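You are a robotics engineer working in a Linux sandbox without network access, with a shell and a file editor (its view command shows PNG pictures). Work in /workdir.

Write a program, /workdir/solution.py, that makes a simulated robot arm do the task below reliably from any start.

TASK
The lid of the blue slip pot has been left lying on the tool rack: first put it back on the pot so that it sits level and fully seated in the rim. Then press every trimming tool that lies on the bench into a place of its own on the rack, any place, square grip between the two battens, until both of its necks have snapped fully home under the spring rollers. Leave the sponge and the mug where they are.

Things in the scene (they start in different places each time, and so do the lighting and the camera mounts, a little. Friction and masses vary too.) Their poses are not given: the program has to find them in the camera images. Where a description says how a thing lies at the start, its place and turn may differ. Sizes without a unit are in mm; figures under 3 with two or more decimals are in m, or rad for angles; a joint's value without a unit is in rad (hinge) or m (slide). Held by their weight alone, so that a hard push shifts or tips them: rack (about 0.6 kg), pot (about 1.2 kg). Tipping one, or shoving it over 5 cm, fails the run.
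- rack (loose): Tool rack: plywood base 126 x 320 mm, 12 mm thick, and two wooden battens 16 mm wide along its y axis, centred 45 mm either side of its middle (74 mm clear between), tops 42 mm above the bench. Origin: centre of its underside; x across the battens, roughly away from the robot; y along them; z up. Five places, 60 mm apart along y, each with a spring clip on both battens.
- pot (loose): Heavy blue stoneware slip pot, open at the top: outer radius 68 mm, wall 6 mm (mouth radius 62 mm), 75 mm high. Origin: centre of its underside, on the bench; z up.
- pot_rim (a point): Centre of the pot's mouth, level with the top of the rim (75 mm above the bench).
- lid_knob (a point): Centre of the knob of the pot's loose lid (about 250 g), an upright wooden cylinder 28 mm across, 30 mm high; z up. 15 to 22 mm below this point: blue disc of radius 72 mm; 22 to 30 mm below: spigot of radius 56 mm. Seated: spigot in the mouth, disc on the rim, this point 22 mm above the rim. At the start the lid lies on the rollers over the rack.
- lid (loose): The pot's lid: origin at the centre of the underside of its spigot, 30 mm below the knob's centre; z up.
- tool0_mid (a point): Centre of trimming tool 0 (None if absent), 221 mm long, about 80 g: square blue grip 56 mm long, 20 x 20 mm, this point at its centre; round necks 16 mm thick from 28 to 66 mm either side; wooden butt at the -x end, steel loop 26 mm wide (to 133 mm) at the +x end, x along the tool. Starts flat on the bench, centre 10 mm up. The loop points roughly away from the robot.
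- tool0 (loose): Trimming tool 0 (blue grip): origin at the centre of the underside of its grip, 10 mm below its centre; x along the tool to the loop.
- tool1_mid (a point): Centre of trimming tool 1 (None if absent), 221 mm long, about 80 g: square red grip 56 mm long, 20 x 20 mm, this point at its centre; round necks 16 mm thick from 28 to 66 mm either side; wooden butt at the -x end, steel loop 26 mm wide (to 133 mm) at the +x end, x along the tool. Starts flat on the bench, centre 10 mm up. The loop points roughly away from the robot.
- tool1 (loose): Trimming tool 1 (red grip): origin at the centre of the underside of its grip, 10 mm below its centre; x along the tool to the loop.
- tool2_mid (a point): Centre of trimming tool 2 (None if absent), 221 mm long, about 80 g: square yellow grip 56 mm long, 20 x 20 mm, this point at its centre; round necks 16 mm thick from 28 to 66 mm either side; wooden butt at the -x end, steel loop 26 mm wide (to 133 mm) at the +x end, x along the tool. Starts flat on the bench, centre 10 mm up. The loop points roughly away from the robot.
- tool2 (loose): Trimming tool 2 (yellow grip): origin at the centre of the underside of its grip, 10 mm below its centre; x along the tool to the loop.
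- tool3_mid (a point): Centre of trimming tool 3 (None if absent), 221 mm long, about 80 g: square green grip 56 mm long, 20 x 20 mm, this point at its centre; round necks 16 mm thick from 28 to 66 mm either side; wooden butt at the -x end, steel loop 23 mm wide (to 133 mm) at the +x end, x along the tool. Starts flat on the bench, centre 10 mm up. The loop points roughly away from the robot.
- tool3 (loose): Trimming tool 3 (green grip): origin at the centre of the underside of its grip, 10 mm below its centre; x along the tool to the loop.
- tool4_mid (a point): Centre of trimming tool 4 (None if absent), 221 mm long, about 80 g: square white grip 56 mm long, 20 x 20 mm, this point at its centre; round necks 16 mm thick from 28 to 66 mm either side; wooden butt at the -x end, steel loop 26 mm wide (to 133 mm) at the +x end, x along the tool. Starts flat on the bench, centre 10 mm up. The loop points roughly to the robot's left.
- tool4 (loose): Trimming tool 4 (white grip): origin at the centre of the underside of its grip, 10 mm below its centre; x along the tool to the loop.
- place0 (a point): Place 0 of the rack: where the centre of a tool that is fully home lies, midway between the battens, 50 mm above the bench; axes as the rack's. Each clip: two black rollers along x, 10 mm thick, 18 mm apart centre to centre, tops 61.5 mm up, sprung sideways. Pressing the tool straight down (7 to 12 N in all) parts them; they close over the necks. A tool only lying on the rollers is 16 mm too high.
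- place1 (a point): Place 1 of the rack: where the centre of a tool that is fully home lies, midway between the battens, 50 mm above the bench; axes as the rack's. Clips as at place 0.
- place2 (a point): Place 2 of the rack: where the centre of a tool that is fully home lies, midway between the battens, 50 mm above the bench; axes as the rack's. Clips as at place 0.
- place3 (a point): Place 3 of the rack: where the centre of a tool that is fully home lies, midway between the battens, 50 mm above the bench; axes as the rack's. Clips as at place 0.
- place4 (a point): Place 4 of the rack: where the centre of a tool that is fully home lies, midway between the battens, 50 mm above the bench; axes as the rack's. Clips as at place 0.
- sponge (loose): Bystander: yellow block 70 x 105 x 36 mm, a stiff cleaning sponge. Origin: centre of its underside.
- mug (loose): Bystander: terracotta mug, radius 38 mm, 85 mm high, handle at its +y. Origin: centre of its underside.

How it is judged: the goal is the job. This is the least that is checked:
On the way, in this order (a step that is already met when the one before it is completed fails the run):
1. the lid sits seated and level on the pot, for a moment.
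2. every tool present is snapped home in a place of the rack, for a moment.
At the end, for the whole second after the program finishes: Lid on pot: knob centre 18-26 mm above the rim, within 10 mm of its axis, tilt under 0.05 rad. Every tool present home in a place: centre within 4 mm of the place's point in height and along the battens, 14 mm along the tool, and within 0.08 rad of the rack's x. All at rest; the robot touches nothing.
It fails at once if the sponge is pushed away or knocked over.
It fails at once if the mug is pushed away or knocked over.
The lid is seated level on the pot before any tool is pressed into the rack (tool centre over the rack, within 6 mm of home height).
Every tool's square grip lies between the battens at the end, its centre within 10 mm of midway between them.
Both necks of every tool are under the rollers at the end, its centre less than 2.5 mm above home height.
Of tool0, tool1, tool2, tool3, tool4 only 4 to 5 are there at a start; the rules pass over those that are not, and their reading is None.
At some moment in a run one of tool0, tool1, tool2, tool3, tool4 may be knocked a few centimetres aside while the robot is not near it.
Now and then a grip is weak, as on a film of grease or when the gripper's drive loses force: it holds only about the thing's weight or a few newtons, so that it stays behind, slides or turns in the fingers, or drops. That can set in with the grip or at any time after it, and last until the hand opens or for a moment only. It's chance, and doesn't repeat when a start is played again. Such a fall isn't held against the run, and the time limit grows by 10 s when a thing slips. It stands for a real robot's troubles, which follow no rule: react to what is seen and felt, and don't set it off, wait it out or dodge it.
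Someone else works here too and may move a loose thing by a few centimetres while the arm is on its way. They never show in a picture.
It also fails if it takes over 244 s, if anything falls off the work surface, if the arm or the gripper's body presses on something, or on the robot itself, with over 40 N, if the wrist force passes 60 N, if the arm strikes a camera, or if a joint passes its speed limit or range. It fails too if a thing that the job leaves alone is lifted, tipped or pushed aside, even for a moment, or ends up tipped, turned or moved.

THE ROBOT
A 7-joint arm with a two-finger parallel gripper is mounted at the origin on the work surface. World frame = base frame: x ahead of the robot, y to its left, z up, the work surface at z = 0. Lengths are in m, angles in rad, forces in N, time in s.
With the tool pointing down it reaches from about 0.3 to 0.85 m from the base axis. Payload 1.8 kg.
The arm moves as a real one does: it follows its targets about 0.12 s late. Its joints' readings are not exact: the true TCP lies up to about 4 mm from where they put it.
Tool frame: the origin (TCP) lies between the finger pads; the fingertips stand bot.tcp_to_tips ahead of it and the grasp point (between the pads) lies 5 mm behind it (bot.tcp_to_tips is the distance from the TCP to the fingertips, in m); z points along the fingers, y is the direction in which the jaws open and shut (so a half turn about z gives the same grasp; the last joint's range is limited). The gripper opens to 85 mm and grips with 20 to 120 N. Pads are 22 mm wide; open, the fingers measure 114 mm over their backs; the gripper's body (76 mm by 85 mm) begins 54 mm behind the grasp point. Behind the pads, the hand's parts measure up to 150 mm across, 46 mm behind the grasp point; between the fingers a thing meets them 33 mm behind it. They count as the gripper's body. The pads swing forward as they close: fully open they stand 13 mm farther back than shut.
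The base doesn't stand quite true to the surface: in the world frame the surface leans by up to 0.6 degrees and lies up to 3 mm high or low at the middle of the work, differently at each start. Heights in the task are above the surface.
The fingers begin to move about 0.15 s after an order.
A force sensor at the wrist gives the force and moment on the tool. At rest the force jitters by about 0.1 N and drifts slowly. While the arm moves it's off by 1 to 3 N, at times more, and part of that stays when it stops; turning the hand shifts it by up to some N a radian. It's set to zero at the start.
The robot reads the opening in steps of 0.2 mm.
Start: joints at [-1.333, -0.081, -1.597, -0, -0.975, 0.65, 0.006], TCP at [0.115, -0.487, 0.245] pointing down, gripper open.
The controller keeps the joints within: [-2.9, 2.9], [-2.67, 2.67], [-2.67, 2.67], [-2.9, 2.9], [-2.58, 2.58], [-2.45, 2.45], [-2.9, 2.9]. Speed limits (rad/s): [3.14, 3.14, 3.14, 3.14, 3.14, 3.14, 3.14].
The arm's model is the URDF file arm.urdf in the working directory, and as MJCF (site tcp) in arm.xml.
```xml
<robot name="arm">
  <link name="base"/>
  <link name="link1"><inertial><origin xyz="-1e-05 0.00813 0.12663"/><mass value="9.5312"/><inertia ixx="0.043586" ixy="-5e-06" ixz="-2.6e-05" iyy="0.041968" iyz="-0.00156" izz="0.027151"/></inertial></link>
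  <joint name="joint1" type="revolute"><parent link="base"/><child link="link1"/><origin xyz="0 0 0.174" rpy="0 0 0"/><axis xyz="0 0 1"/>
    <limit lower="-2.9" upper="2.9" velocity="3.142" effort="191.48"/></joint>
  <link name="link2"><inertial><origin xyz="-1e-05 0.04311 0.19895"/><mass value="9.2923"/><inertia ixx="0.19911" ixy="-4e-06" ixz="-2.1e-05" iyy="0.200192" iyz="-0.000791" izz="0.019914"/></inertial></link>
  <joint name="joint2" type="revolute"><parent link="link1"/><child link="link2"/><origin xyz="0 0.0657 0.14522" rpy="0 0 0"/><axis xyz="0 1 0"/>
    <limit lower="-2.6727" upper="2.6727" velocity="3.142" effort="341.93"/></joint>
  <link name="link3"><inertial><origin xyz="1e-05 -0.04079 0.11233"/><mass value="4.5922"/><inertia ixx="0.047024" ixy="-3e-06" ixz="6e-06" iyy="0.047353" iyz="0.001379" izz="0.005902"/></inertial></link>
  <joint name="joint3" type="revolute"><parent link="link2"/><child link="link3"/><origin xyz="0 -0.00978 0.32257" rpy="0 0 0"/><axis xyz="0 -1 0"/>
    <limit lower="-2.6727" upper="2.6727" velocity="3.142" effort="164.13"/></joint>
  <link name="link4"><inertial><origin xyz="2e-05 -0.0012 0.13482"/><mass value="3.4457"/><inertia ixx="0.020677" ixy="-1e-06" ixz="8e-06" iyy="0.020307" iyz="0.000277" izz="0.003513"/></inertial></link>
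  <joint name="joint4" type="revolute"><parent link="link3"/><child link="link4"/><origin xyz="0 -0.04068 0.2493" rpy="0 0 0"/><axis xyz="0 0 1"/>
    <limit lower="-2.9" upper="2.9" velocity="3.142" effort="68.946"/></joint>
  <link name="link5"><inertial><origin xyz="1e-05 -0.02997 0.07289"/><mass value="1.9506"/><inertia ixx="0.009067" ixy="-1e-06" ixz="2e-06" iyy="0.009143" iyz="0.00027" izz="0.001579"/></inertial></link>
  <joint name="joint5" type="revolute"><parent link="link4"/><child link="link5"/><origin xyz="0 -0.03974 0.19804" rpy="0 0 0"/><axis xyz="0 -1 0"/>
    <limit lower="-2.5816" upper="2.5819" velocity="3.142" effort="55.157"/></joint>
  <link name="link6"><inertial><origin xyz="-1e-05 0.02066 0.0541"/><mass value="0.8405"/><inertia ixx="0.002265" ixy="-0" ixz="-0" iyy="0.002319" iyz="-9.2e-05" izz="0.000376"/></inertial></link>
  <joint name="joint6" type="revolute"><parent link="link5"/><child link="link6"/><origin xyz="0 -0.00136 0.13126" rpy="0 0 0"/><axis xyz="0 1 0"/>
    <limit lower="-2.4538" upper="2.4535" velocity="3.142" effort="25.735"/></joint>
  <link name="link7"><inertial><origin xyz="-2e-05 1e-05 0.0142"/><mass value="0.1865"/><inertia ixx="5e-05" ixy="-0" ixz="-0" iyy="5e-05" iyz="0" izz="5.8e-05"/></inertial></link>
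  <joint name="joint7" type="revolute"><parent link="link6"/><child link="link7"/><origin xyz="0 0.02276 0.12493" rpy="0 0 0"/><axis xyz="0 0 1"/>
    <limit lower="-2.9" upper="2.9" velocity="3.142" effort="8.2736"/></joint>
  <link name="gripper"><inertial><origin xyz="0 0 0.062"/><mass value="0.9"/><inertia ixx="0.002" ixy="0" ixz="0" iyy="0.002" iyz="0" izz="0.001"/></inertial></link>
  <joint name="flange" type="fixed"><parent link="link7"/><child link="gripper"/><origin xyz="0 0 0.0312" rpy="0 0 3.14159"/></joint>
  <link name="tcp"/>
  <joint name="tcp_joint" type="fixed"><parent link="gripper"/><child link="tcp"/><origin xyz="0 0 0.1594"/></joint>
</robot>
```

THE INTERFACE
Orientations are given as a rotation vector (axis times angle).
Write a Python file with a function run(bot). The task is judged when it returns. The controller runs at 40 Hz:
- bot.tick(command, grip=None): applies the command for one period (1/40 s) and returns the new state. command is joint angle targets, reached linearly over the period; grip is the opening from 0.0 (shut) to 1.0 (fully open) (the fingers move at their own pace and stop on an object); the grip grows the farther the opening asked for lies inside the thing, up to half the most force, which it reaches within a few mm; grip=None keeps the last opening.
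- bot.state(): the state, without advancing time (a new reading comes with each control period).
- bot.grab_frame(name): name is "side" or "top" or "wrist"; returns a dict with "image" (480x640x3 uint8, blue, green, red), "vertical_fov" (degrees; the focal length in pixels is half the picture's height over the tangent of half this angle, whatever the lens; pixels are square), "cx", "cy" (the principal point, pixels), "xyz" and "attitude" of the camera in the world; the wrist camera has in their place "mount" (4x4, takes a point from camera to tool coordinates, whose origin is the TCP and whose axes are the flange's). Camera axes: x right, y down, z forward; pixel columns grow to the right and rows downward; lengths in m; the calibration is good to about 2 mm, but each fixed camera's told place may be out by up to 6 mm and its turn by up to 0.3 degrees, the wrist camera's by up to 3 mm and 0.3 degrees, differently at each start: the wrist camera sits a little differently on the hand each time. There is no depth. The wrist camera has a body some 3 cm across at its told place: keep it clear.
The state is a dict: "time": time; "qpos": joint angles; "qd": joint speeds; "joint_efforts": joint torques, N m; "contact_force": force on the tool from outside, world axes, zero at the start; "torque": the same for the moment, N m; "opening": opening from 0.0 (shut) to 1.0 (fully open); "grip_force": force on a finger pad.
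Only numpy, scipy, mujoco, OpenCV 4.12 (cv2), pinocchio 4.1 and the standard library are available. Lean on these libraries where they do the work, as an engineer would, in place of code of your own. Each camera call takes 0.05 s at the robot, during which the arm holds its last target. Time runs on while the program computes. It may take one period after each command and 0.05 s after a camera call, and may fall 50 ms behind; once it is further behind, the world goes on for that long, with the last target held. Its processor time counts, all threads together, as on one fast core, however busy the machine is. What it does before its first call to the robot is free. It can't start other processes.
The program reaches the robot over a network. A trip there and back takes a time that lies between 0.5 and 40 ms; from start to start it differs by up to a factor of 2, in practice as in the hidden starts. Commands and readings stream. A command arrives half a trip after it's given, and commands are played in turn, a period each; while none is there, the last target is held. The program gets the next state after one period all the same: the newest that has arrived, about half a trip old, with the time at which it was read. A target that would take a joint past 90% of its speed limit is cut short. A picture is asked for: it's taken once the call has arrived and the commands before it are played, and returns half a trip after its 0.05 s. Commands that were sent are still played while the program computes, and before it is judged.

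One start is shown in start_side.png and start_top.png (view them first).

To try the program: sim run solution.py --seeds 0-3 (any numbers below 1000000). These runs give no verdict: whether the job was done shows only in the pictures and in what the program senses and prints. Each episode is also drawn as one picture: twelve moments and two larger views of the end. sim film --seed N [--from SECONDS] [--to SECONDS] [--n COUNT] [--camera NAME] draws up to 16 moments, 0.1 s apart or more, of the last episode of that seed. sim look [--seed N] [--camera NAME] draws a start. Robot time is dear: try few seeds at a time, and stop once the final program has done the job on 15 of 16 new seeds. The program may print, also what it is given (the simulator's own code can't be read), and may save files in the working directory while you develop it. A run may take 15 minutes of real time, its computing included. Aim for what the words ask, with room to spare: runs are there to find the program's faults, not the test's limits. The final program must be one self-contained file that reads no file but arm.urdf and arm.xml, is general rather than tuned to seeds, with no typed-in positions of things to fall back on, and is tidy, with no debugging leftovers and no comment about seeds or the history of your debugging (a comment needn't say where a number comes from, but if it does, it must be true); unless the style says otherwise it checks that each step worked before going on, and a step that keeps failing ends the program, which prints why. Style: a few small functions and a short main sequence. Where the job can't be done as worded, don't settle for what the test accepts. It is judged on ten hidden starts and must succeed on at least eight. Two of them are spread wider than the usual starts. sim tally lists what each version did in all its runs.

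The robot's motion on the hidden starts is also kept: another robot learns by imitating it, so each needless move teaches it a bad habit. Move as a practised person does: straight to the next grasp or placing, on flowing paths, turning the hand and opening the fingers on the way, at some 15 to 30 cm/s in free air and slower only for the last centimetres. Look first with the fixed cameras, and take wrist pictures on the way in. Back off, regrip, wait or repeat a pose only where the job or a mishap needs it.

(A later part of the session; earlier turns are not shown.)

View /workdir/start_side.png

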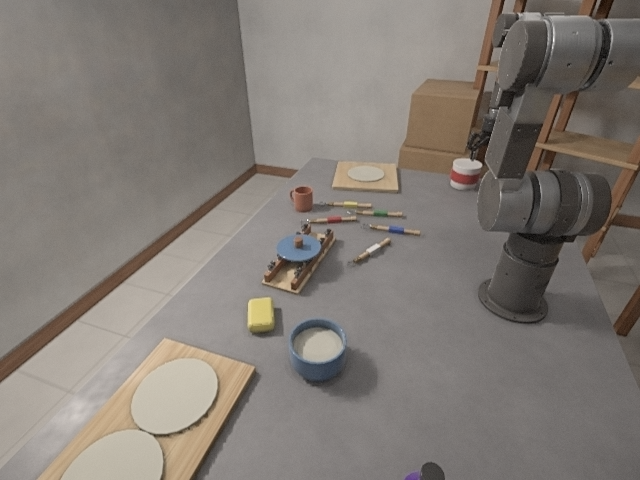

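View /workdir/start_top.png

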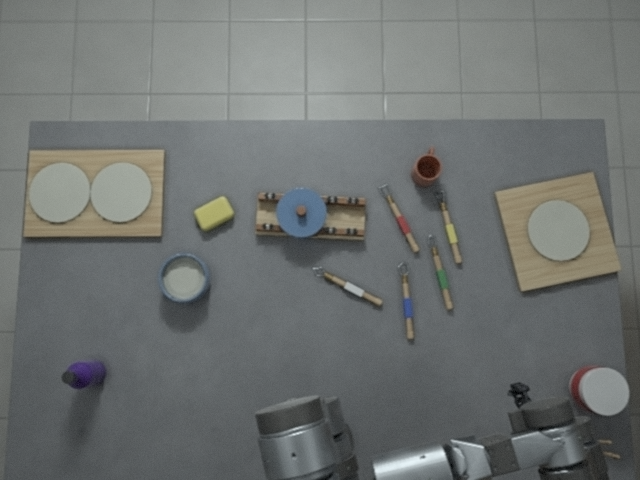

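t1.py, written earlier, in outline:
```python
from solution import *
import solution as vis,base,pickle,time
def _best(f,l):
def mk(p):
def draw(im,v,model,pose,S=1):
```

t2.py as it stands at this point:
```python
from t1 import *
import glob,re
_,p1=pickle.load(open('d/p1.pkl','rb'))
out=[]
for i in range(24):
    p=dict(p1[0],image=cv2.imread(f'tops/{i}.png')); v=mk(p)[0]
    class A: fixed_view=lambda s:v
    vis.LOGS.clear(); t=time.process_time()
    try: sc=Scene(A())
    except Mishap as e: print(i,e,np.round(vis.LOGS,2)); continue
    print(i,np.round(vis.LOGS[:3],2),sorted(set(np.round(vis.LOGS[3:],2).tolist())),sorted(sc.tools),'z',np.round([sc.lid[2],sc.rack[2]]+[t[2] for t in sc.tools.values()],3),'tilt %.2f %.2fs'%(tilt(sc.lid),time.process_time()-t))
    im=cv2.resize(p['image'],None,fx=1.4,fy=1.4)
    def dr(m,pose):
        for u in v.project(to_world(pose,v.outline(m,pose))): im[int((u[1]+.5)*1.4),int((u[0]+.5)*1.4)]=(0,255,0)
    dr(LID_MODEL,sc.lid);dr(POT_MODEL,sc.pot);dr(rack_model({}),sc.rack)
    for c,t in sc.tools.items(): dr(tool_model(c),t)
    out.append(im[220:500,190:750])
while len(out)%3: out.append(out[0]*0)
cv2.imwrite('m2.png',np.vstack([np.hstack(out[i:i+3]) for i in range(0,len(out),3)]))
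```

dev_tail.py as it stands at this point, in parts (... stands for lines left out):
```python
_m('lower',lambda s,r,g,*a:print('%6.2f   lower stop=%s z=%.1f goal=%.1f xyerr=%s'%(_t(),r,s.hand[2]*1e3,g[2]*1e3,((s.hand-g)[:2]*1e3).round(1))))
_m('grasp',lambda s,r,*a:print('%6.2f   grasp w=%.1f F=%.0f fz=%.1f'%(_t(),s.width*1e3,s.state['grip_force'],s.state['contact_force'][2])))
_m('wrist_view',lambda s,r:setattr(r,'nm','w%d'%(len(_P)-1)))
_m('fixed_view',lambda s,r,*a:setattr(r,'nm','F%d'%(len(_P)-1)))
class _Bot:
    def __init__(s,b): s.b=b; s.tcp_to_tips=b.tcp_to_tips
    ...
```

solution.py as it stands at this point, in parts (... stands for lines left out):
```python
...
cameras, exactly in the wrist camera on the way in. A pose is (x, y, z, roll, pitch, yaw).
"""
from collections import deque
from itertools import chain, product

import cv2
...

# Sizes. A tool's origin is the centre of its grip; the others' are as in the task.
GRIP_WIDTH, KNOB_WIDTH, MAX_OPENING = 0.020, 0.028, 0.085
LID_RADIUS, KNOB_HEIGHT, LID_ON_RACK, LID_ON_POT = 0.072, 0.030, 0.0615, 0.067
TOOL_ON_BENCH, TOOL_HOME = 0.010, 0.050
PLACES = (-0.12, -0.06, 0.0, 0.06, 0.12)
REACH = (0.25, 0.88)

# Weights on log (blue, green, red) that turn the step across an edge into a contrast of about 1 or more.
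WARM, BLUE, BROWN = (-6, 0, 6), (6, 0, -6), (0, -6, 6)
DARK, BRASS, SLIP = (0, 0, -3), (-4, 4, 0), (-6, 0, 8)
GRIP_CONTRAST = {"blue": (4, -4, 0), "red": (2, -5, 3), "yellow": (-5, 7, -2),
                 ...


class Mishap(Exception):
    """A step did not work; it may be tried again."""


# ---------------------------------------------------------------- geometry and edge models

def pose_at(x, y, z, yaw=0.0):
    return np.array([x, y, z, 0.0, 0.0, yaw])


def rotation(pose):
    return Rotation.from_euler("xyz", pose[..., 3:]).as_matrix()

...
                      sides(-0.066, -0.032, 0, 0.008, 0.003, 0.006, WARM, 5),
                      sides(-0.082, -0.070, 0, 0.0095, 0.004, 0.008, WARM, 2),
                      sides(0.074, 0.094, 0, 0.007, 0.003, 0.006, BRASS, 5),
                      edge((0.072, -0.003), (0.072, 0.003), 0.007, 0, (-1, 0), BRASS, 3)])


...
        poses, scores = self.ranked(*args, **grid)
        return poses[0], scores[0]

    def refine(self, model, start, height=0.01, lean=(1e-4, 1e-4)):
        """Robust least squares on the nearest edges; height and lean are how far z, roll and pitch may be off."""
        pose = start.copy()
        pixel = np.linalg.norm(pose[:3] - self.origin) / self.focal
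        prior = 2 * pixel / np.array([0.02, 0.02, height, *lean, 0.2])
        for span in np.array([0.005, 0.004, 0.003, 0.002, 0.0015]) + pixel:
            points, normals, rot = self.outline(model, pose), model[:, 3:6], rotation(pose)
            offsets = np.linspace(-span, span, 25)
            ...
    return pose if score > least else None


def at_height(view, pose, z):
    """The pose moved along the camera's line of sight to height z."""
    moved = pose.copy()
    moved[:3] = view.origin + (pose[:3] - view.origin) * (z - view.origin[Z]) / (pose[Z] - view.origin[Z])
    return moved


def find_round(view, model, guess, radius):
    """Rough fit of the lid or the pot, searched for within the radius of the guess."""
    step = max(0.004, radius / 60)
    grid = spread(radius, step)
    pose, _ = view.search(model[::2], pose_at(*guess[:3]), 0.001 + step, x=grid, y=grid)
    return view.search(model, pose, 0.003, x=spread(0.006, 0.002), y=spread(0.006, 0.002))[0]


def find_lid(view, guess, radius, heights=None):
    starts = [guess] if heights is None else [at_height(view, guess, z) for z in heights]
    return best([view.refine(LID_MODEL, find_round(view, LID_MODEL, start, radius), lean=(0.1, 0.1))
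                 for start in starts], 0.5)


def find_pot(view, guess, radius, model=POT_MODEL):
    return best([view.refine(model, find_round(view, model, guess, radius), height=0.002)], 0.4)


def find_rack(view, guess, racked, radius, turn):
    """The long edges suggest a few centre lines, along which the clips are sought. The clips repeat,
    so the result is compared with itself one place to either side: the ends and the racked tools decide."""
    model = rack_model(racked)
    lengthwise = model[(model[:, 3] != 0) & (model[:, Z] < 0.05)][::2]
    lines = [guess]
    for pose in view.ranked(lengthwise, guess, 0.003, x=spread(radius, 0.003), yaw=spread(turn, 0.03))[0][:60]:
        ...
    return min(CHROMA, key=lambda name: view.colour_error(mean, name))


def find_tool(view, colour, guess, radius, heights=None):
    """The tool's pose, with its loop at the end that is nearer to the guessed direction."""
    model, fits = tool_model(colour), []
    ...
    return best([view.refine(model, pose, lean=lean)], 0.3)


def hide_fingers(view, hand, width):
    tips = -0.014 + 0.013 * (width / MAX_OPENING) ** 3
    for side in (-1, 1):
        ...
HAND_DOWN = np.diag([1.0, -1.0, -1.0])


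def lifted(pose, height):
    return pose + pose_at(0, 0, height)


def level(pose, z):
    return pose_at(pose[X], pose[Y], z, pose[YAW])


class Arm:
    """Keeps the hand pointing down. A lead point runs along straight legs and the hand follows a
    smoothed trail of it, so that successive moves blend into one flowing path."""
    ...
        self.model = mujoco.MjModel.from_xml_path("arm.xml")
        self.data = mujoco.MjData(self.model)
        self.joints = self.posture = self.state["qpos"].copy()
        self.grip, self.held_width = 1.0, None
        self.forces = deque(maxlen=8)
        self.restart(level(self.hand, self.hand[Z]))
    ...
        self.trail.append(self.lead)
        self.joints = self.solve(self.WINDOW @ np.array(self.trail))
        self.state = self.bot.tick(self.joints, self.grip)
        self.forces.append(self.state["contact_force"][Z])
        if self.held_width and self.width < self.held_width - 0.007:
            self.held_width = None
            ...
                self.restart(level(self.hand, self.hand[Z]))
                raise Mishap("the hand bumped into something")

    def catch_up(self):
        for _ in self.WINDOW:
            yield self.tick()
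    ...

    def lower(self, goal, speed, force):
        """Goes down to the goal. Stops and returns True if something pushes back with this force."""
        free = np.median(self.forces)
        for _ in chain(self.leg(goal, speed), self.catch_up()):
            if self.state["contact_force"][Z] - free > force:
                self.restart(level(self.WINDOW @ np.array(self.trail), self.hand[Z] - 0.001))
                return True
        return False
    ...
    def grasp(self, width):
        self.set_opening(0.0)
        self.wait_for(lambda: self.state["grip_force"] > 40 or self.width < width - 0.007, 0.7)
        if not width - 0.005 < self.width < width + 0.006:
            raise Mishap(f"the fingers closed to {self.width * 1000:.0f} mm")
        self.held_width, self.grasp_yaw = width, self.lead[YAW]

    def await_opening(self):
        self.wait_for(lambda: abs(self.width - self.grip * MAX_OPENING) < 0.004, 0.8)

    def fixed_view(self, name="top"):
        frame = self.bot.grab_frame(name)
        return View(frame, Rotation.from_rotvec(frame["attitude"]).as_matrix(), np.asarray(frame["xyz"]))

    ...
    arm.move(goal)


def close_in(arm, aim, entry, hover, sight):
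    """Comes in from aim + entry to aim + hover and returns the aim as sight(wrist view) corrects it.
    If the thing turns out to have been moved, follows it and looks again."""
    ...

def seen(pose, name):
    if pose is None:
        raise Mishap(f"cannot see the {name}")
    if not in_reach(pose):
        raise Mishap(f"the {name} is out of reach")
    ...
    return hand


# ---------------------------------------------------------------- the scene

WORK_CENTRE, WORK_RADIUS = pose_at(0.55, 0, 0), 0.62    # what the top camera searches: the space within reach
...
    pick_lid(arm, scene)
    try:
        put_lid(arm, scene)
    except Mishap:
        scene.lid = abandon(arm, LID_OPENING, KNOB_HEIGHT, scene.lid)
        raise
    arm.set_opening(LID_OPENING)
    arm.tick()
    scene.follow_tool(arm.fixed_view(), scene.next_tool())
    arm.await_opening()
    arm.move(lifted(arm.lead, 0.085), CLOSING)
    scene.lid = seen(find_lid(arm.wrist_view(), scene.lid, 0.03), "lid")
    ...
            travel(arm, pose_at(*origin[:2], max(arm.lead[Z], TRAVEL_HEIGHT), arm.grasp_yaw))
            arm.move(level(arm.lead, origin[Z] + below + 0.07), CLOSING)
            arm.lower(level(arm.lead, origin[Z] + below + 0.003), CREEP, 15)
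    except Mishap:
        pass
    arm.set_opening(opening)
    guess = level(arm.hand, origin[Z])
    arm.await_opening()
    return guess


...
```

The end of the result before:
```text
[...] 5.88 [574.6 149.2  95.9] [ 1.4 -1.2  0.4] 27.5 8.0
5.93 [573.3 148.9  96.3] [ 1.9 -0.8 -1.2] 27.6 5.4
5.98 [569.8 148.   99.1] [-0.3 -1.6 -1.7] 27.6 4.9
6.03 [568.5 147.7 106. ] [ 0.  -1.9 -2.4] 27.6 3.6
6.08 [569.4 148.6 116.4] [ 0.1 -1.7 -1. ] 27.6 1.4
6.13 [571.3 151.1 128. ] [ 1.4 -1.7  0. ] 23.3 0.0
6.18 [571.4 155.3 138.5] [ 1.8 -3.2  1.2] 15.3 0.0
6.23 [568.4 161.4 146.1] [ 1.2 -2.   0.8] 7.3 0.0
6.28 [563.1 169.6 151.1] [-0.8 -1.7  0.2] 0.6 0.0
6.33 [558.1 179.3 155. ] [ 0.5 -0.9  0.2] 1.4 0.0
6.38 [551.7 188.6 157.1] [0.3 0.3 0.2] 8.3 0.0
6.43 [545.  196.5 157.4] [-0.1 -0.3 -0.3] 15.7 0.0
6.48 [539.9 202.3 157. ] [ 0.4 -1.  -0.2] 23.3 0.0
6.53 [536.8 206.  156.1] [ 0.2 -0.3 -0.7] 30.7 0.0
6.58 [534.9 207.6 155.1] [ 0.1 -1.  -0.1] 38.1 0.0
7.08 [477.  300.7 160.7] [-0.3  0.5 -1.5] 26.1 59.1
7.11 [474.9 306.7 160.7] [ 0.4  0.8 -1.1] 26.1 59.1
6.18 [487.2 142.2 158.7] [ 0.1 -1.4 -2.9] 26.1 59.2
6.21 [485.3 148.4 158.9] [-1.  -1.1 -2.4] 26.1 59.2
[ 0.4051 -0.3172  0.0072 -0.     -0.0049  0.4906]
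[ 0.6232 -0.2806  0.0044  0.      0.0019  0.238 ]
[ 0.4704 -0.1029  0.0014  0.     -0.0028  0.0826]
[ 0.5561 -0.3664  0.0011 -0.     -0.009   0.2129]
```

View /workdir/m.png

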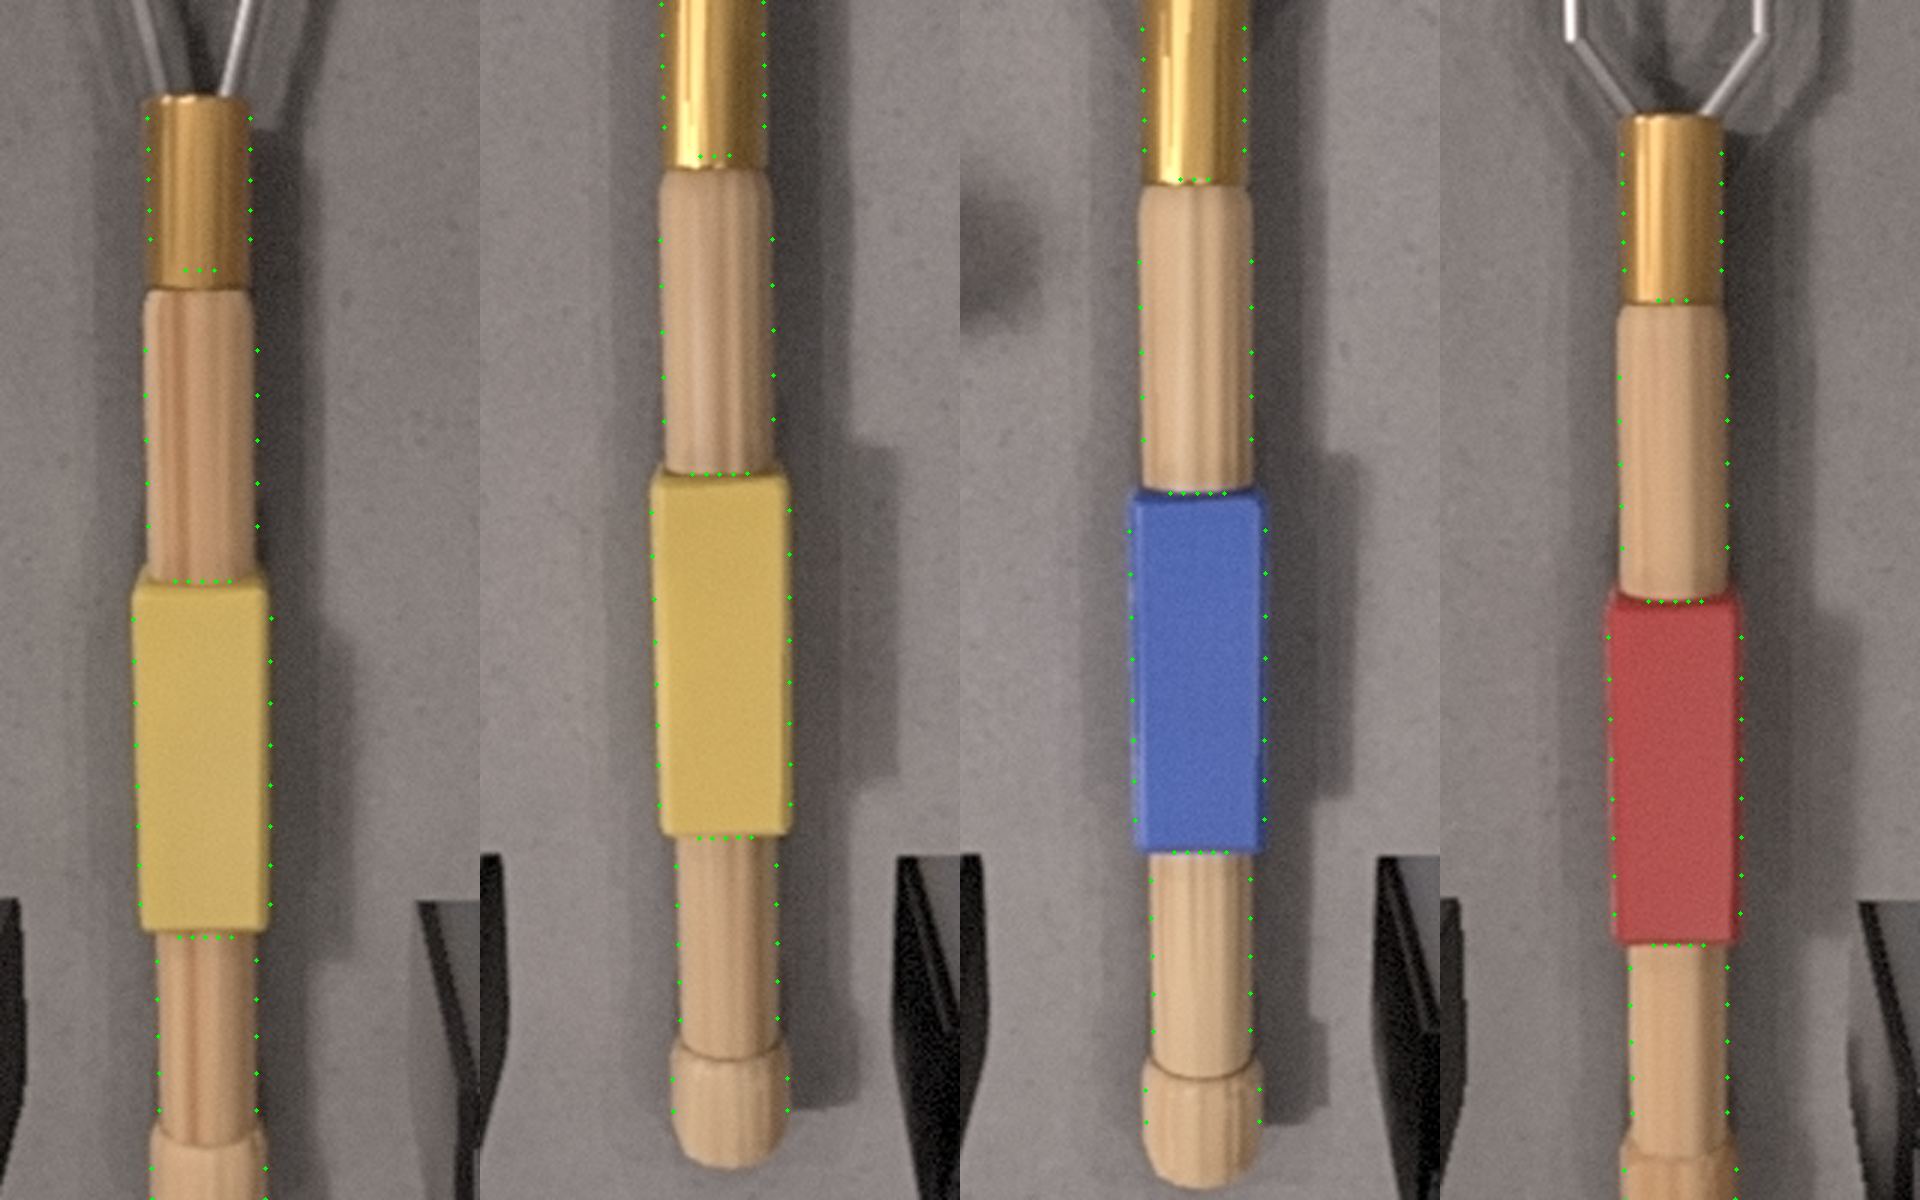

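```bash
cd /workdir; python - <<'E'
s=open('solution.py').read()
def rep(a,b):
    global s
    assert a in s,a
    s=s.replace(a,b)
def between(a,b,new):
    global s
    i=s.index(a); j=s.index(b,i) if b else len(s); s=s[:i]+new+s[j:]
rep("edge((0.072, -0.003), (0.072, 0.003), 0.007, 0, (-1, 0), BRASS, 3)","edge((0.071, -0.005), (0.071, 0.005), 0.006, 0, (-1, 0), BRASS, 7)")
rep("height=0.01, lean","height=0.02, lean")
rep("[0.005, 0.004, 0.003, 0.002, 0.0015]","[0.006, 0.005, 0.004, 0.003, 0.002, 0.0015]")
between("def at_height","def find_pot",'''def at_height(view, pose, z):
    """The pose moved along the camera's line of sight to height z."""
    moved = pose.copy()
    moved[:3] = view.origin + (pose[:3] - view.origin) * (z - view.origin[Z]) / (pose[Z] - view.origin[Z])
    return moved


def tipped(pose, roll, pitch):
    return pose + [0, 0, 0, roll, pitch, 0]


def find_round(view, model, guess, radius):
    """Rough fit of the lid or the pot, searched for within the radius of the guess."""
    step = max(0.004, radius / 60)
    grid, fine = spread(radius, step), spread(0.006, 0.002)
    pose, _ = view.search(model[::2], guess, 0.001 + step, x=grid, y=grid)
    return view.search(model, pose, 0.003, x=fine, y=fine)[0]


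def find_lid(view, guess, radius, fallen=False):
    """The lid's pose. A fallen lid is tried at several heights and leans."""
    poses = [find_round(view, LID_MODEL, guess, radius)]
    if fallen:
        poses = [find_round(view, LID_MODEL, level(at_height(view, guess, z), z), radius) for z in (0.01, 0.04, 0.07)]
        poses = [find_round(view, LID_MODEL, tipped(pose, roll, pitch), 0.02)
                 for pose in poses for roll, pitch in product((-0.3, 0, 0.3), repeat=2)]
    return best([view.refine(LID_MODEL, pose, lean=(0.15, 0.15)) for pose in poses], 0.5)


''')
between("def find_tool","def hide_fingers",'''def find_tool(view, colour, guess, radius, fallen=False):
    """The tool's pose, with its loop at the end that is nearer to the guessed direction.
    A fallen tool is tried at several heights and slopes."""
    model, fits = tool_model(colour), []
    for point in grip_candidates(view, colour, guess, radius)[:30]:
        starts = [np.r_[point, guess[3:]]]
        if fallen:
            starts = [tipped(level(at_height(view, starts[0], z), z), 0, pitch) for z, pitch in FALLEN_TOOL]
        for start in starts:
            pose, _ = view.search(model, start, 0.005, y=spread(0.004, 0.004), yaw=spread(np.pi / 2, 0.07))
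            pose, score = view.search(model, pose, 0.005, x=spread(0.021, 0.003), y=spread(0.002, 0.002),
                                      yaw=spread(0.03, 0.03))
            if score > 0.35 and grip_colour(view, pose) == colour:
                fits.append(view.refine(model, pose, lean=(1e-4, 0.08)))
        if best(fits, 0.6) is not None:
            break
    return best(fits, 0.5)


def find_held(view, model, guess, pitches=(0,)):
    """Fit of a thing between the fingers, which may have slid, or turned by about one of the pitches."""
    fits = []
    for pitch in pitches:
        pose, _ = view.search(model, tipped(guess, 0, pitch), 0.002, x=spread(0.018, 0.002), y=spread(0.004, 0.002))
        fits.append(view.refine(model, pose, lean=(1e-4, 0.1 if len(pitches) > 1 else 1e-4)))
        if fits[0][1] > 0.6:
            break
    return best(fits, 0.35)


''')
rep("REACH = (0.25, 0.88)\n","REACH = (0.25, 0.88)\nFALLEN_TOOL = ((0.01, 0), (0.03, 0), (0.05, 0), (0.07, 0), (0.04, -0.3), (0.04, 0.3))     # heights and slopes to try\nTURNED_TOOL = (0, -0.2, 0.2, -0.4, 0.4)\n")
between("def lifted(","class Arm","")
rep("def rotation(",'''def lifted(pose, height):
    return pose + pose_at(0, 0, height)


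def level(pose, z):
    return pose_at(pose[X], pose[Y], z, pose[YAW])


def rotation(''')
rep('''self.forces.append(self.state["contact_force"][Z])''','''self.forces.append(self.state["contact_force"])''')
between("    def move(","    def catch_up",'''    def halt(self):
        """Stops dead, resting lightly on whatever the hand has met."""
        pose = self.WINDOW @ np.array(self.trail)
        pose[Z] = self.hand[Z] - 0.001
        self.restart(pose)

    def move(self, goal, speed=CRUISE):
        for _ in self.leg(goal, speed):
            if np.linalg.norm(list(self.forces)[-3:], axis=1).min() > 25:
                self.restart(self.hand)
                self.forces.clear()
                raise Mishap("the hand bumped into something")

''')
rep("free = np.median(self.forces)","free = np.median(self.forces, 0)[Z]")
rep("self.restart(level(self.WINDOW @ np.array(self.trail), self.hand[Z] - 0.001))","self.halt()")
rep("self.width < width + 0.006","self.width < width + 0.009")
rep("self.held_width, self.grasp_yaw = width, self.lead[YAW]","self.held_width, self.grasped_at = width, self.lead")
rep("self.grip, self.held_width = 1.0, None","self.grip, self.held_width, self.grasped_at = 1.0, None, None")
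rep('''    def fixed_view(self, name="top"):
        frame = self.bot.grab_frame(name)''','''    def top_view(self):
        frame = self.bot.grab_frame("top")''')
between("def close_in","def seen",'''def close_in(arm, aim, entry, hover, sight, speed=CLOSING):
    """Comes in from aim + entry to aim + hover and returns the aim as sight(wrist view) corrects it.
    A thing that has been moved is followed and looked at again; one not seen is sought from farther back."""
    travel(arm, aim + entry)
    for _ in range(4):
        arm.move(aim + hover, speed)
        try:
            expected, aim = aim, sight(arm.wrist_view())
            if np.linalg.norm((aim - expected)[:3]) < 0.022 and abs(aim[YAW] - expected[YAW]) < 0.25:
                return aim
        except Unseen:
            arm.move(lifted(aim + entry, 0.02))
            arm.settle()
            aim = sight(arm.wrist_view())
        arm.move(aim + (entry + hover) / 2)
    raise Mishap("it is somewhere else at every look")


''')
rep('raise Mishap(f"cannot see','raise Unseen(f"cannot see')
rep('''it may be tried again."""
''','''it may be tried again."""


class Unseen(Mishap):
    """A thing is not where it was expected in a picture."""
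''')
between("# ---------------------------------------------------------------- the scene",None,'''def let_go(arm, opening):
    """Ends a carry that went wrong: a thing still in the hand is put back where it was taken from."""
    with suppress(Mishap):
        if arm.held_width:
            travel(arm, level(arm.grasped_at, TRAVEL_HEIGHT + 0.02))
            arm.move(lifted(arm.grasped_at, 0.07), CLOSING)
            arm.lower(lifted(arm.grasped_at, 0.002), CREEP, 15)
    arm.set_opening(opening)


# ---------------------------------------------------------------- the scene

WORK_CENTRE, WORK_RADIUS = pose_at(0.55, 0, 0), 0.62    # a search this wide covers the arm's reach


class Scene:
    """The latest known poses, first taken from the top camera."""

    def __init__(self, view):
        self.tools, self.racked = {}, {}
        self.lid = seen(find_lid(view, level(WORK_CENTRE, LID_ON_RACK), 0.4), "lid")
        hide_lid(view, self.lid)
        self.pot = seen(find_pot(view, WORK_CENTRE, WORK_RADIUS, OPEN_POT_MODEL), "pot")
        self.rack = seen(find_rack(view, level(self.lid, 0), {}, 0.11, 0.7), "rack")
        self.find_new_tools(view)

    def find_new_tools(self, view):
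        for colour in GRIP_CONTRAST:
            if colour not in self.tools and colour not in self.racked.values():
                loop = np.pi / 2 if colour == "white" else 0.0
                tool = find_tool(view, colour, pose_at(*WORK_CENTRE[:2], TOOL_ON_BENCH, loop), WORK_RADIUS)
                if tool is not None:
                    self.tools[colour] = tool

    def next_tool(self, but=None):
        """From left to right, so that a tool in front of the rack goes before others overhang it."""
        return max(self.tools.keys() - {but}, key=lambda colour: self.tools[colour][Y], default=None)

    def look_ahead(self, view, but=None):
        """Checks where the next tool lies now or, if none is left, that none was overlooked."""
        colour = self.next_tool(but)
        if colour is None:
            self.find_new_tools(view)
        elif (tool := find_tool(view, colour, self.tools[colour], 0.08)) is not None:
            self.tools[colour] = tool

    def next_place(self):
        """The leftmost of as many free places as are needed, counted from the tools' side."""
        return [y for y in PLACES if y not in self.racked][:len(self.tools)][-1]

    def home(self, place):
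        return carried(self.rack, pose_at(0, place, TOOL_HOME))

    def place_under(self, tool):
        """The free place whose clips the tool lies on or in, if any."""
        for place in set(PLACES) - self.racked.keys():
            off = offset_in(self.home(place), tool)
            if abs(off[X]) < 0.009 and abs(off[Y]) < 0.004 and -0.01 < off[Z] < 0.025 and abs(off[YAW]) < 0.07:
                return place
        return None


def look_for(arm, name, guess, find):
    """After a mishap: looks down from near the guess, then from higher up, then with the top camera.
    Returns the thing's pose and the view that shows it."""
    for height in (0.18, 0.32):
        travel(arm, pose_at(*guess[:2], height + guess[Z] / 2, arm.lead[YAW]))
        arm.settle()
        view = arm.wrist_view()
        if (pose := find(view, guess, 0.6 * height)) is not None:
            return seen(pose, name), view
    travel(arm, pose_at(0.3, -0.4 * np.sign(guess[Y]), 0.3))
    arm.settle()
    view = arm.top_view()
    return seen(find(view, pose_at(*WORK_CENTRE[:2], guess[Z], guess[YAW]), WORK_RADIUS), name), view


# ---------------------------------------------------------------- the lid

LID_OPENING = 0.060
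KNOB_HOLD = 0.036       # the TCP above the lid's underside: the fingertips stay 7 mm above the disc


def pick_lid(arm, scene):
    """Grasps the knob with the hand turned so that the wrist camera will see the pot past the lid."""
    heading = np.arctan2(*(scene.pot - scene.lid)[[Y, X]])
    turn = Rotation.from_euler("z", np.clip(heading - np.pi / 4, -1.5, 1.5))

    def grasp_pose():
        lid = scene.lid if tilt(scene.lid) > 0.06 else level(scene.lid, scene.lid[Z])
        return np.r_[to_world(lid, KNOB_HOLD * UP), (Rotation.from_euler("xy", lid[3:5]) * turn).as_euler("xyz")]

    def sight(view):
        scene.lid = seen(find_lid(view, scene.lid, 0.07), "lid")
        return grasp_pose()

    arm.set_opening(LID_OPENING)
    aim = close_in(arm, grasp_pose(), pose_at(0, 0, 0.11), pose_at(0, 0, 0.04), sight)
    arm.move(lifted(aim, 0.018), 0.08)
    if arm.lower(aim, CREEP, 8) and arm.hand[Z] > aim[Z] + 0.01:
        raise Mishap("the fingers were stopped above the knob")
    arm.grasp(KNOB_WIDTH)


def put_lid(arm, scene):
    """Carries the lid in at a slant, which keeps the pot's far rim in view, and sets it down."""
    yaw = arm.lead[YAW]
    offset = pose_at(0, 0, -KNOB_HOLD, -yaw)
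    back = -pose_at(np.cos(yaw + np.pi / 4), np.sin(yaw + np.pi / 4), 0)

    def seat_pose():
        return hand_for(lifted(scene.pot, LID_ON_POT), offset)

    def sight(view):
        nonlocal offset
        lid = seen(find_held(view, LID_MODEL, carried(view.hand, offset)), "lid in the hand")
        offset = offset_in(view.hand, lid)
        hide_lid(view, lid)
        scene.pot = seen(find_pot(view, scene.pot, 0.07), "pot")
        return seat_pose()

    aim = close_in(arm, seat_pose(), lifted(0.07 * back, 0.055), lifted(0.005 * back, 0.035), sight, 0.12)
    arm.move(lifted(aim, 0.022), 0.06)
    arm.lower(lifted(aim, -0.015), 0.03, 6)


def lid_is_seated(scene):
    """A lid whose spigot rests on the rim anywhere leans by more than 0.06 rad."""
    off = scene.lid - lifted(scene.pot, LID_ON_POT)
    return np.hypot(off[X], off[Y]) < 0.012 and abs(off[Z]) < 0.012 and tilt(scene.lid) < 0.04


def seat_lid(arm, scene, attempt):
    if attempt:
        scene.lid, _ = look_for(arm, "lid", scene.lid, partial(find_lid, fallen=True))
        if lid_is_seated(scene):
            return
    pick_lid(arm, scene)
    try:
        put_lid(arm, scene)
    finally:
        let_go(arm, LID_OPENING) if sys.exception() else arm.set_opening(LID_OPENING)
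        scene.lid = pose_at(*arm.hand[:2], LID_ON_POT)
    arm.tick()
    scene.look_ahead(arm.top_view())
    arm.await_opening()
    arm.move(lifted(arm.lead, 0.085), CLOSING)
    scene.lid = seen(find_lid(arm.wrist_view(), scene.lid, 0.03), "lid")
    if not lid_is_seated(scene):
        raise Mishap("the lid is not seated")


# ---------------------------------------------------------------- the tools

TOOL_OPENING, TIGHT_OPENING = 0.038, 0.029
TOOL_HOLD = 0.010       # the TCP above a grip's centre: the fingertips stay 6 mm above the bench
GRASP_SHIFTS = (0, 0, 0.014, -0.014)    # along the grip, by attempt, in case something is in the fingers' way
PRESS_FORCE = 16.0


def crowded(scene, colour):
    """Whether the rack or another tool lies where the open fingers would come down."""
    tool = scene.tools[colour]
    near_rack = (np.abs(to_local(scene.rack, tool)[:2]) < (0.063 + 0.038, 0.160 + 0.038)).all()
    others = [to_local(other, tool) for name, other in scene.tools.items() if name != colour]
    return near_rack or any(-0.10 < x < 0.145 and abs(y) < 0.045 for x, y, _ in others)


def pick_tool(arm, scene, colour, shift):
    def grasp_pose():
        tool = scene.tools[colour]
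        arm.set_opening(TIGHT_OPENING if crowded(scene, colour) else TOOL_OPENING)
        return carried(tool if tilt(tool) > 0.08 else level(tool, tool[Z]), pose_at(shift, 0, TOOL_HOLD))

    def sight(view):
        scene.tools[colour] = seen(find_tool(view, colour, scene.tools[colour], 0.07), f"{colour} tool")
        return grasp_pose()

    entry = pose_at(0, 0, TRAVEL_HEIGHT - 0.03)
    aim = close_in(arm, grasp_pose(), entry, pose_at(0, 0, 0.055 if crowded(scene, colour) else 0.04), sight)
    arm.move(lifted(aim, 0.045 if crowded(scene, colour) else 0.018), 0.08)
    if arm.lower(aim, CREEP, 8) and arm.hand[Z] > aim[Z] + 0.008:
        raise Mishap("the fingers were stopped above the grip")
    arm.grasp(GRIP_WIDTH)


def press_tool(arm, scene, colour, place, shift):
    """Carries the tool over the place and presses it in. Returns whether it met a firm stop."""
    offset = pose_at(-shift, 0, -TOOL_HOLD)

    def sight(view):
        nonlocal offset
        tool = seen(find_held(view, tool_model(colour), carried(view.hand, offset), TURNED_TOOL), "tool in the hand")
        offset = offset_in(view.hand, tool)
        if abs(offset[PITCH]) > 0.25:
            raise Mishap("the tool has turned in the fingers")
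        hide_tool(view, tool)
        scene.rack = seen(find_rack(view, scene.rack, scene.racked, 0.065, 0.25), "rack")
        return hand_for(scene.home(place), offset)

    for _ in range(3):
        aim = close_in(arm, hand_for(scene.home(place), offset), pose_at(0, 0, 0.095), pose_at(0, 0, 0.035), sight)
        droop = 0.05 * abs(offset[PITCH])
        arm.move(lifted(aim, 0.026 + droop), 0.06)
        firm = arm.lower(lifted(aim, -0.014), 0.035, PRESS_FORCE)
        if arm.hand[Z] < aim[Z] + 0.011 + droop:
            return firm
    raise Mishap("the tool does not go in between the rollers")


def push_tool(arm, scene, colour):
    """Presses home, with the shut fingertips, a tool that lies on its clips. Returns whether it met a firm stop."""
    tool = scene.tools[colour]
    touch = level(tool, tool[Z] + GRIP_WIDTH / 2 + arm.bot.tcp_to_tips)
    arm.move(level(arm.lead, max(arm.lead[Z], touch[Z] + 0.02)), CLOSING)
    arm.move(lifted(touch, 0.02), CLOSING)
    arm.settle()
    arm.set_opening(0.0)
    firm = arm.lower(lifted(touch, -0.03), 0.035, PRESS_FORCE)
    arm.move(lifted(arm.lead, 0.02), CLOSING)
    arm.set_opening(TOOL_OPENING)
    return firm


def inspect_tool(arm, scene, colour, place):
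    """Looks at the tool between the opened fingers. Returns whether it lies as low and level as when home."""
    scene.tools[colour] = scene.home(place)
    arm.await_opening()
    view = arm.wrist_view()
    fits = [find_held(view, tool_model(colour), lifted(scene.home(place), z), TURNED_TOOL) for z in (0, 0.016)]
    tool = best([view.refine(tool_model(colour), fit, lean=(1e-4, 0.1)) for fit in fits if fit is not None], 0.35)
    scene.tools[colour] = seen(tool, f"{colour} tool")
    hide_tool(view, tool)
    rack, score = view.refine(rack_model(scene.racked), scene.rack, height=0.002)
    scene.rack = rack if score > 0.25 else scene.rack
    if scene.place_under(tool) != place:
        raise Mishap("the tool has missed its place")
    return tool[Z] < scene.home(place)[Z] + 0.004 and tilt(tool) < 0.08


def rack_tool(arm, scene, colour, attempt):
    place, home = None, False
    if attempt:
        scene.tools[colour], view = look_for(arm, f"{colour} tool", scene.tools[colour],
                                             lambda view, *where: find_tool(view, colour, *where, fallen=True))
        rack = find_rack(view, scene.rack, scene.racked, 0.03, 0.15)
        scene.rack = scene.rack if rack is None else rack
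        place = scene.place_under(scene.tools[colour])
    if place is None:
        place, shift = scene.next_place(), GRASP_SHIFTS[attempt % len(GRASP_SHIFTS)]
        pick_tool(arm, scene, colour, shift)
        try:
            firm = press_tool(arm, scene, colour, place, shift)
        except Mishap:
            let_go(arm, TOOL_OPENING)
            scene.tools[colour] = level(arm.hand, TOOL_ON_BENCH)
            raise
        arm.set_opening(TOOL_OPENING)
        arm.tick()
        scene.look_ahead(arm.top_view(), but=colour)
        home = inspect_tool(arm, scene, colour, place) and firm
    if not home:
        firm = push_tool(arm, scene, colour)
        if not (inspect_tool(arm, scene, colour, place) and firm):
            raise Mishap("the tool is not home")
    scene.racked[place] = colour
    del scene.tools[colour]


# ---------------------------------------------------------------- the job

def persist(name, step, tries=6):
    """Runs step(attempt) until it works."""
    for attempt in range(tries):
        try:
            return step(attempt)
        except Mishap as mishap:
            print(f"{name}: {mishap}")
    raise Mishap(f"{name} failed {tries} times")


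def run(bot):
    arm = Arm(bot)
    try:
        scene = persist("surveying the bench", lambda _: Scene(arm.top_view()))
        persist("seating the lid", partial(seat_lid, arm, scene))
        while colour := scene.next_tool():
            persist(f"racking the {colour} tool", partial(rack_tool, arm, scene, colour))
        print(f"The lid is seated and {len(scene.racked)} tools are home.")
    except Mishap as mishap:
        print(f"Giving up: {mishap}")
    arm.move(lifted(arm.lead, 0.06), CLOSING)
    arm.settle()
''')
rep('''    finally:
        let_go(arm, LID_OPENING) if sys.exception() else arm.set_opening(LID_OPENING)
        scene.lid = pose_at(*arm.hand[:2], LID_ON_POT)
''','''    except Mishap:
        let_go(arm, LID_OPENING)
        scene.lid = pose_at(*arm.hand[:2], LID_ON_RACK)
        raise
    scene.lid = lifted(scene.pot, LID_ON_POT)
    arm.set_opening(LID_OPENING)
''')
rep("from itertools","from contextlib import suppress\nfrom functools import partial\nfrom itertools")
rep("LID_RADIUS, KNOB_HEIGHT, LID_ON_RACK, LID_ON_POT = 0.072, 0.030, 0.0615, 0.067","LID_RADIUS, LID_ON_RACK, LID_ON_POT = 0.072, 0.0615, 0.067")
open('solution.py','w').write(s)
E
sed -i "s/_m('fixed_view'/_m('top_view'/" dev_tail.py; sed -i 's/Scene(A())/Scene(v)/' t2.py; sed -i 's/,(1e-4,.1))/,TURNED_TOOL)/' t1.py t4.py
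cat > t5.py <<'E'
from t1 import *
def P(f): return pickle.load(open(f'd/r{f}.pkl','rb'))[1]
for f,l in [(177065,[(5,'green',.6208,-.295),(9,'yellow',.406,-.3169),(13,'red',.5569,-.3663),(17,'blue',.4266,-.4303)]),(177306,[(8,'blue',.4708,-.1029),(12,'yellow',.6239,-.2804),(19,'green',.5877,-.3875),(23,'red',.4474,-.4946)]),(177261,[(6,'white',.42,.08),(10,'blue',.4355,-.297),(17,'yellow',.623,-.341)])]:
    p=P(f)
    for i,c,x,y in l:
        v,h=mk(p[i]); print(f,c,[round(float(find_tool(v,c,pose_at(x,y,z,h[5]),.07)[2])*1e3,1) for z in (0,.01,.018)],round(vis.LOGS[-1],2))
for f,i,c,g in [(177065,8,'green',(.5998,.018,.048,-.14)),(177065,12,'yellow',(.591,-.0415,.048,-.14)),(177306,15,'yellow',(.5777,.11,.048,-.06)),(177261,9,'white',(.5335,.073,.048,.04))]:
    v,h=mk(P(f)[i]); print(c,[find_held(v,tool_model(c),lifted(pose_at(*g),dz),TURNED_TOOL)[[2,4]] for dz in (-.016,-.008,0,.008,.016)],vis.LOGS[-5:])
for f,i,g in [(177065,2,(.449,.409)),(177261,2,(.405,.418)),(177261,3,(.405,.418)),(177393,2,(.471,.468)),(177306,5,(.398,.413)),(174385,2,(.466,.444))]:
    v,h=mk(P(f)[i]); hide_lid(v,find_held(v,LID_MODEL,carried(h,pose_at(0,0,-.036,-h[5])))); print(round(np.hypot(*(h[:2]-g)),3),[find_pot(v,pose_at(*g,z),.07)[:3] for z in (-.004,0,.004)])
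p=P(174567); print([find_tool(mk(p[i])[0],'blue',pose_at(.55,-.31,.01),.1) for i in (12,20)])
E
export OMP_NUM_THREADS=1; python t5.py; python t2.py | awk '{print $1,NF}' | tr '\n' ';'; python t2.py | grep -o "\['.*'\]" | awk '{print NF}' | tr '\n' ' '
```

```text
177065 green [2.9, 3.4, 3.9] 0.83
177065 yellow [3.0, 4.0, 6.1] 0.8
177065 red [1.8, 2.1, 2.5] 0.83
177065 blue [0.8, 1.2, 1.5] 0.83
177306 blue [1.7, 1.9, 2.1] 0.83
177306 yellow [2.9, 3.6, 4.4] 0.82
177306 green [-1.1, -0.8, -0.5] 0.83
177306 red [0.0, 0.4, 0.7] 0.83
177261 white [3.0, 3.2, 3.4] 0.82
177261 blue [1.6, 1.8, 1.9] 0.83
177261 yellow [5.2, 5.5, 5.7] 0.82
green [array([ 0.0475, -0.0051]), array([ 0.0476, -0.0058]), array([ 0.0476, -0.0062]), array([ 0.0476, -0.0068]), array([ 0.0477, -0.0071])] [np.float64(0.7510292270475096), np.float64(0.7503435400063468), np.float64(0.7497092267776054), np.float64(0.7490514630648358), np.float64(0.7479760634839235)]
yellow [array([0.0472, 0.0044]), array([0.0472, 0.0041]), array([0.0472, 0.0038]), array([0.0472, 0.0036]), array([0.0473, 0.0034])] [np.float64(0.6834614632455296), np.float64(0.6810974288772751), np.float64(0.677701150603721), np.float64(0.6743991917680533), np.float64(0.66895195977467)]
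yellow [array([0.0469, 0.002 ]), array([0.0469, 0.0015]), array([0.047, 0.001]), array([0.047 , 0.0007]), array([0.0623, 0.2771])] [np.float64(0.6827232564450059), np.float64(0.6810233506901859), np.float64(0.6789276027230303), np.float64(0.6772935109759799), np.float64(0.6228209237418646)]
white [array([ 0.0481, -0.0161]), array([ 0.0481, -0.0171]), array([ 0.0481, -0.0173]), array([ 0.0481, -0.0177]), array([ 0.0482, -0.0182])] [np.float64(0.7754091234995442), np.float64(0.774978130717718), np.float64(0.7746796940288821), np.float64(0.7742014039470851), np.float64(0.7737357883051497)]
0.045 [array([ 0.4487,  0.4108, -0.0033]), array([0.449 , 0.4094, 0.0001]), array([0.4493, 0.4081, 0.0032])]
0.086 [array([ 0.404 ,  0.4174, -0.0039]), array([ 0.4056,  0.4195, -0.0006]), array([0.4062, 0.4243, 0.0038])]
0.051 [array([ 0.4045,  0.4183, -0.004 ]), array([ 0.4057,  0.4174, -0.0006]), array([0.4082, 0.4165, 0.0038])]
0.053 [array([ 0.4702,  0.4695, -0.0033]), array([ 0.471 ,  0.4683, -0.0002]), array([0.4716, 0.4669, 0.0034])]
0.064 [array([ 0.397 ,  0.4134, -0.003 ]), array([ 0.3981,  0.4127, -0.0002]), array([0.3999, 0.4124, 0.0032])]
0.046 [array([ 0.4658,  0.4452, -0.004 ]), array([0.4658, 0.4441, 0.0002]), array([0.466 , 0.4428, 0.0037])]
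[array([ 0.553 , -0.3078,  0.0102,  0.    ,  0.0002, -0.5887]), array([ 0.4837, -0.3045,  0.0102,  0.    ,  0.0001, -0.5287])]
0 25;1 26;2 24;3 27;4 26;5 26;6 28;7 25;8 29;9 26;10 26;11 26;12 29;13 25;14 27;15 26;16 28;17 24;18 28;19 25;20 28;21 27;22 28;23 27;4 4 4 5 4 4 5 4 5 4 4 4 5 4 4 4 4 4 5 4 5 5 5 4
```

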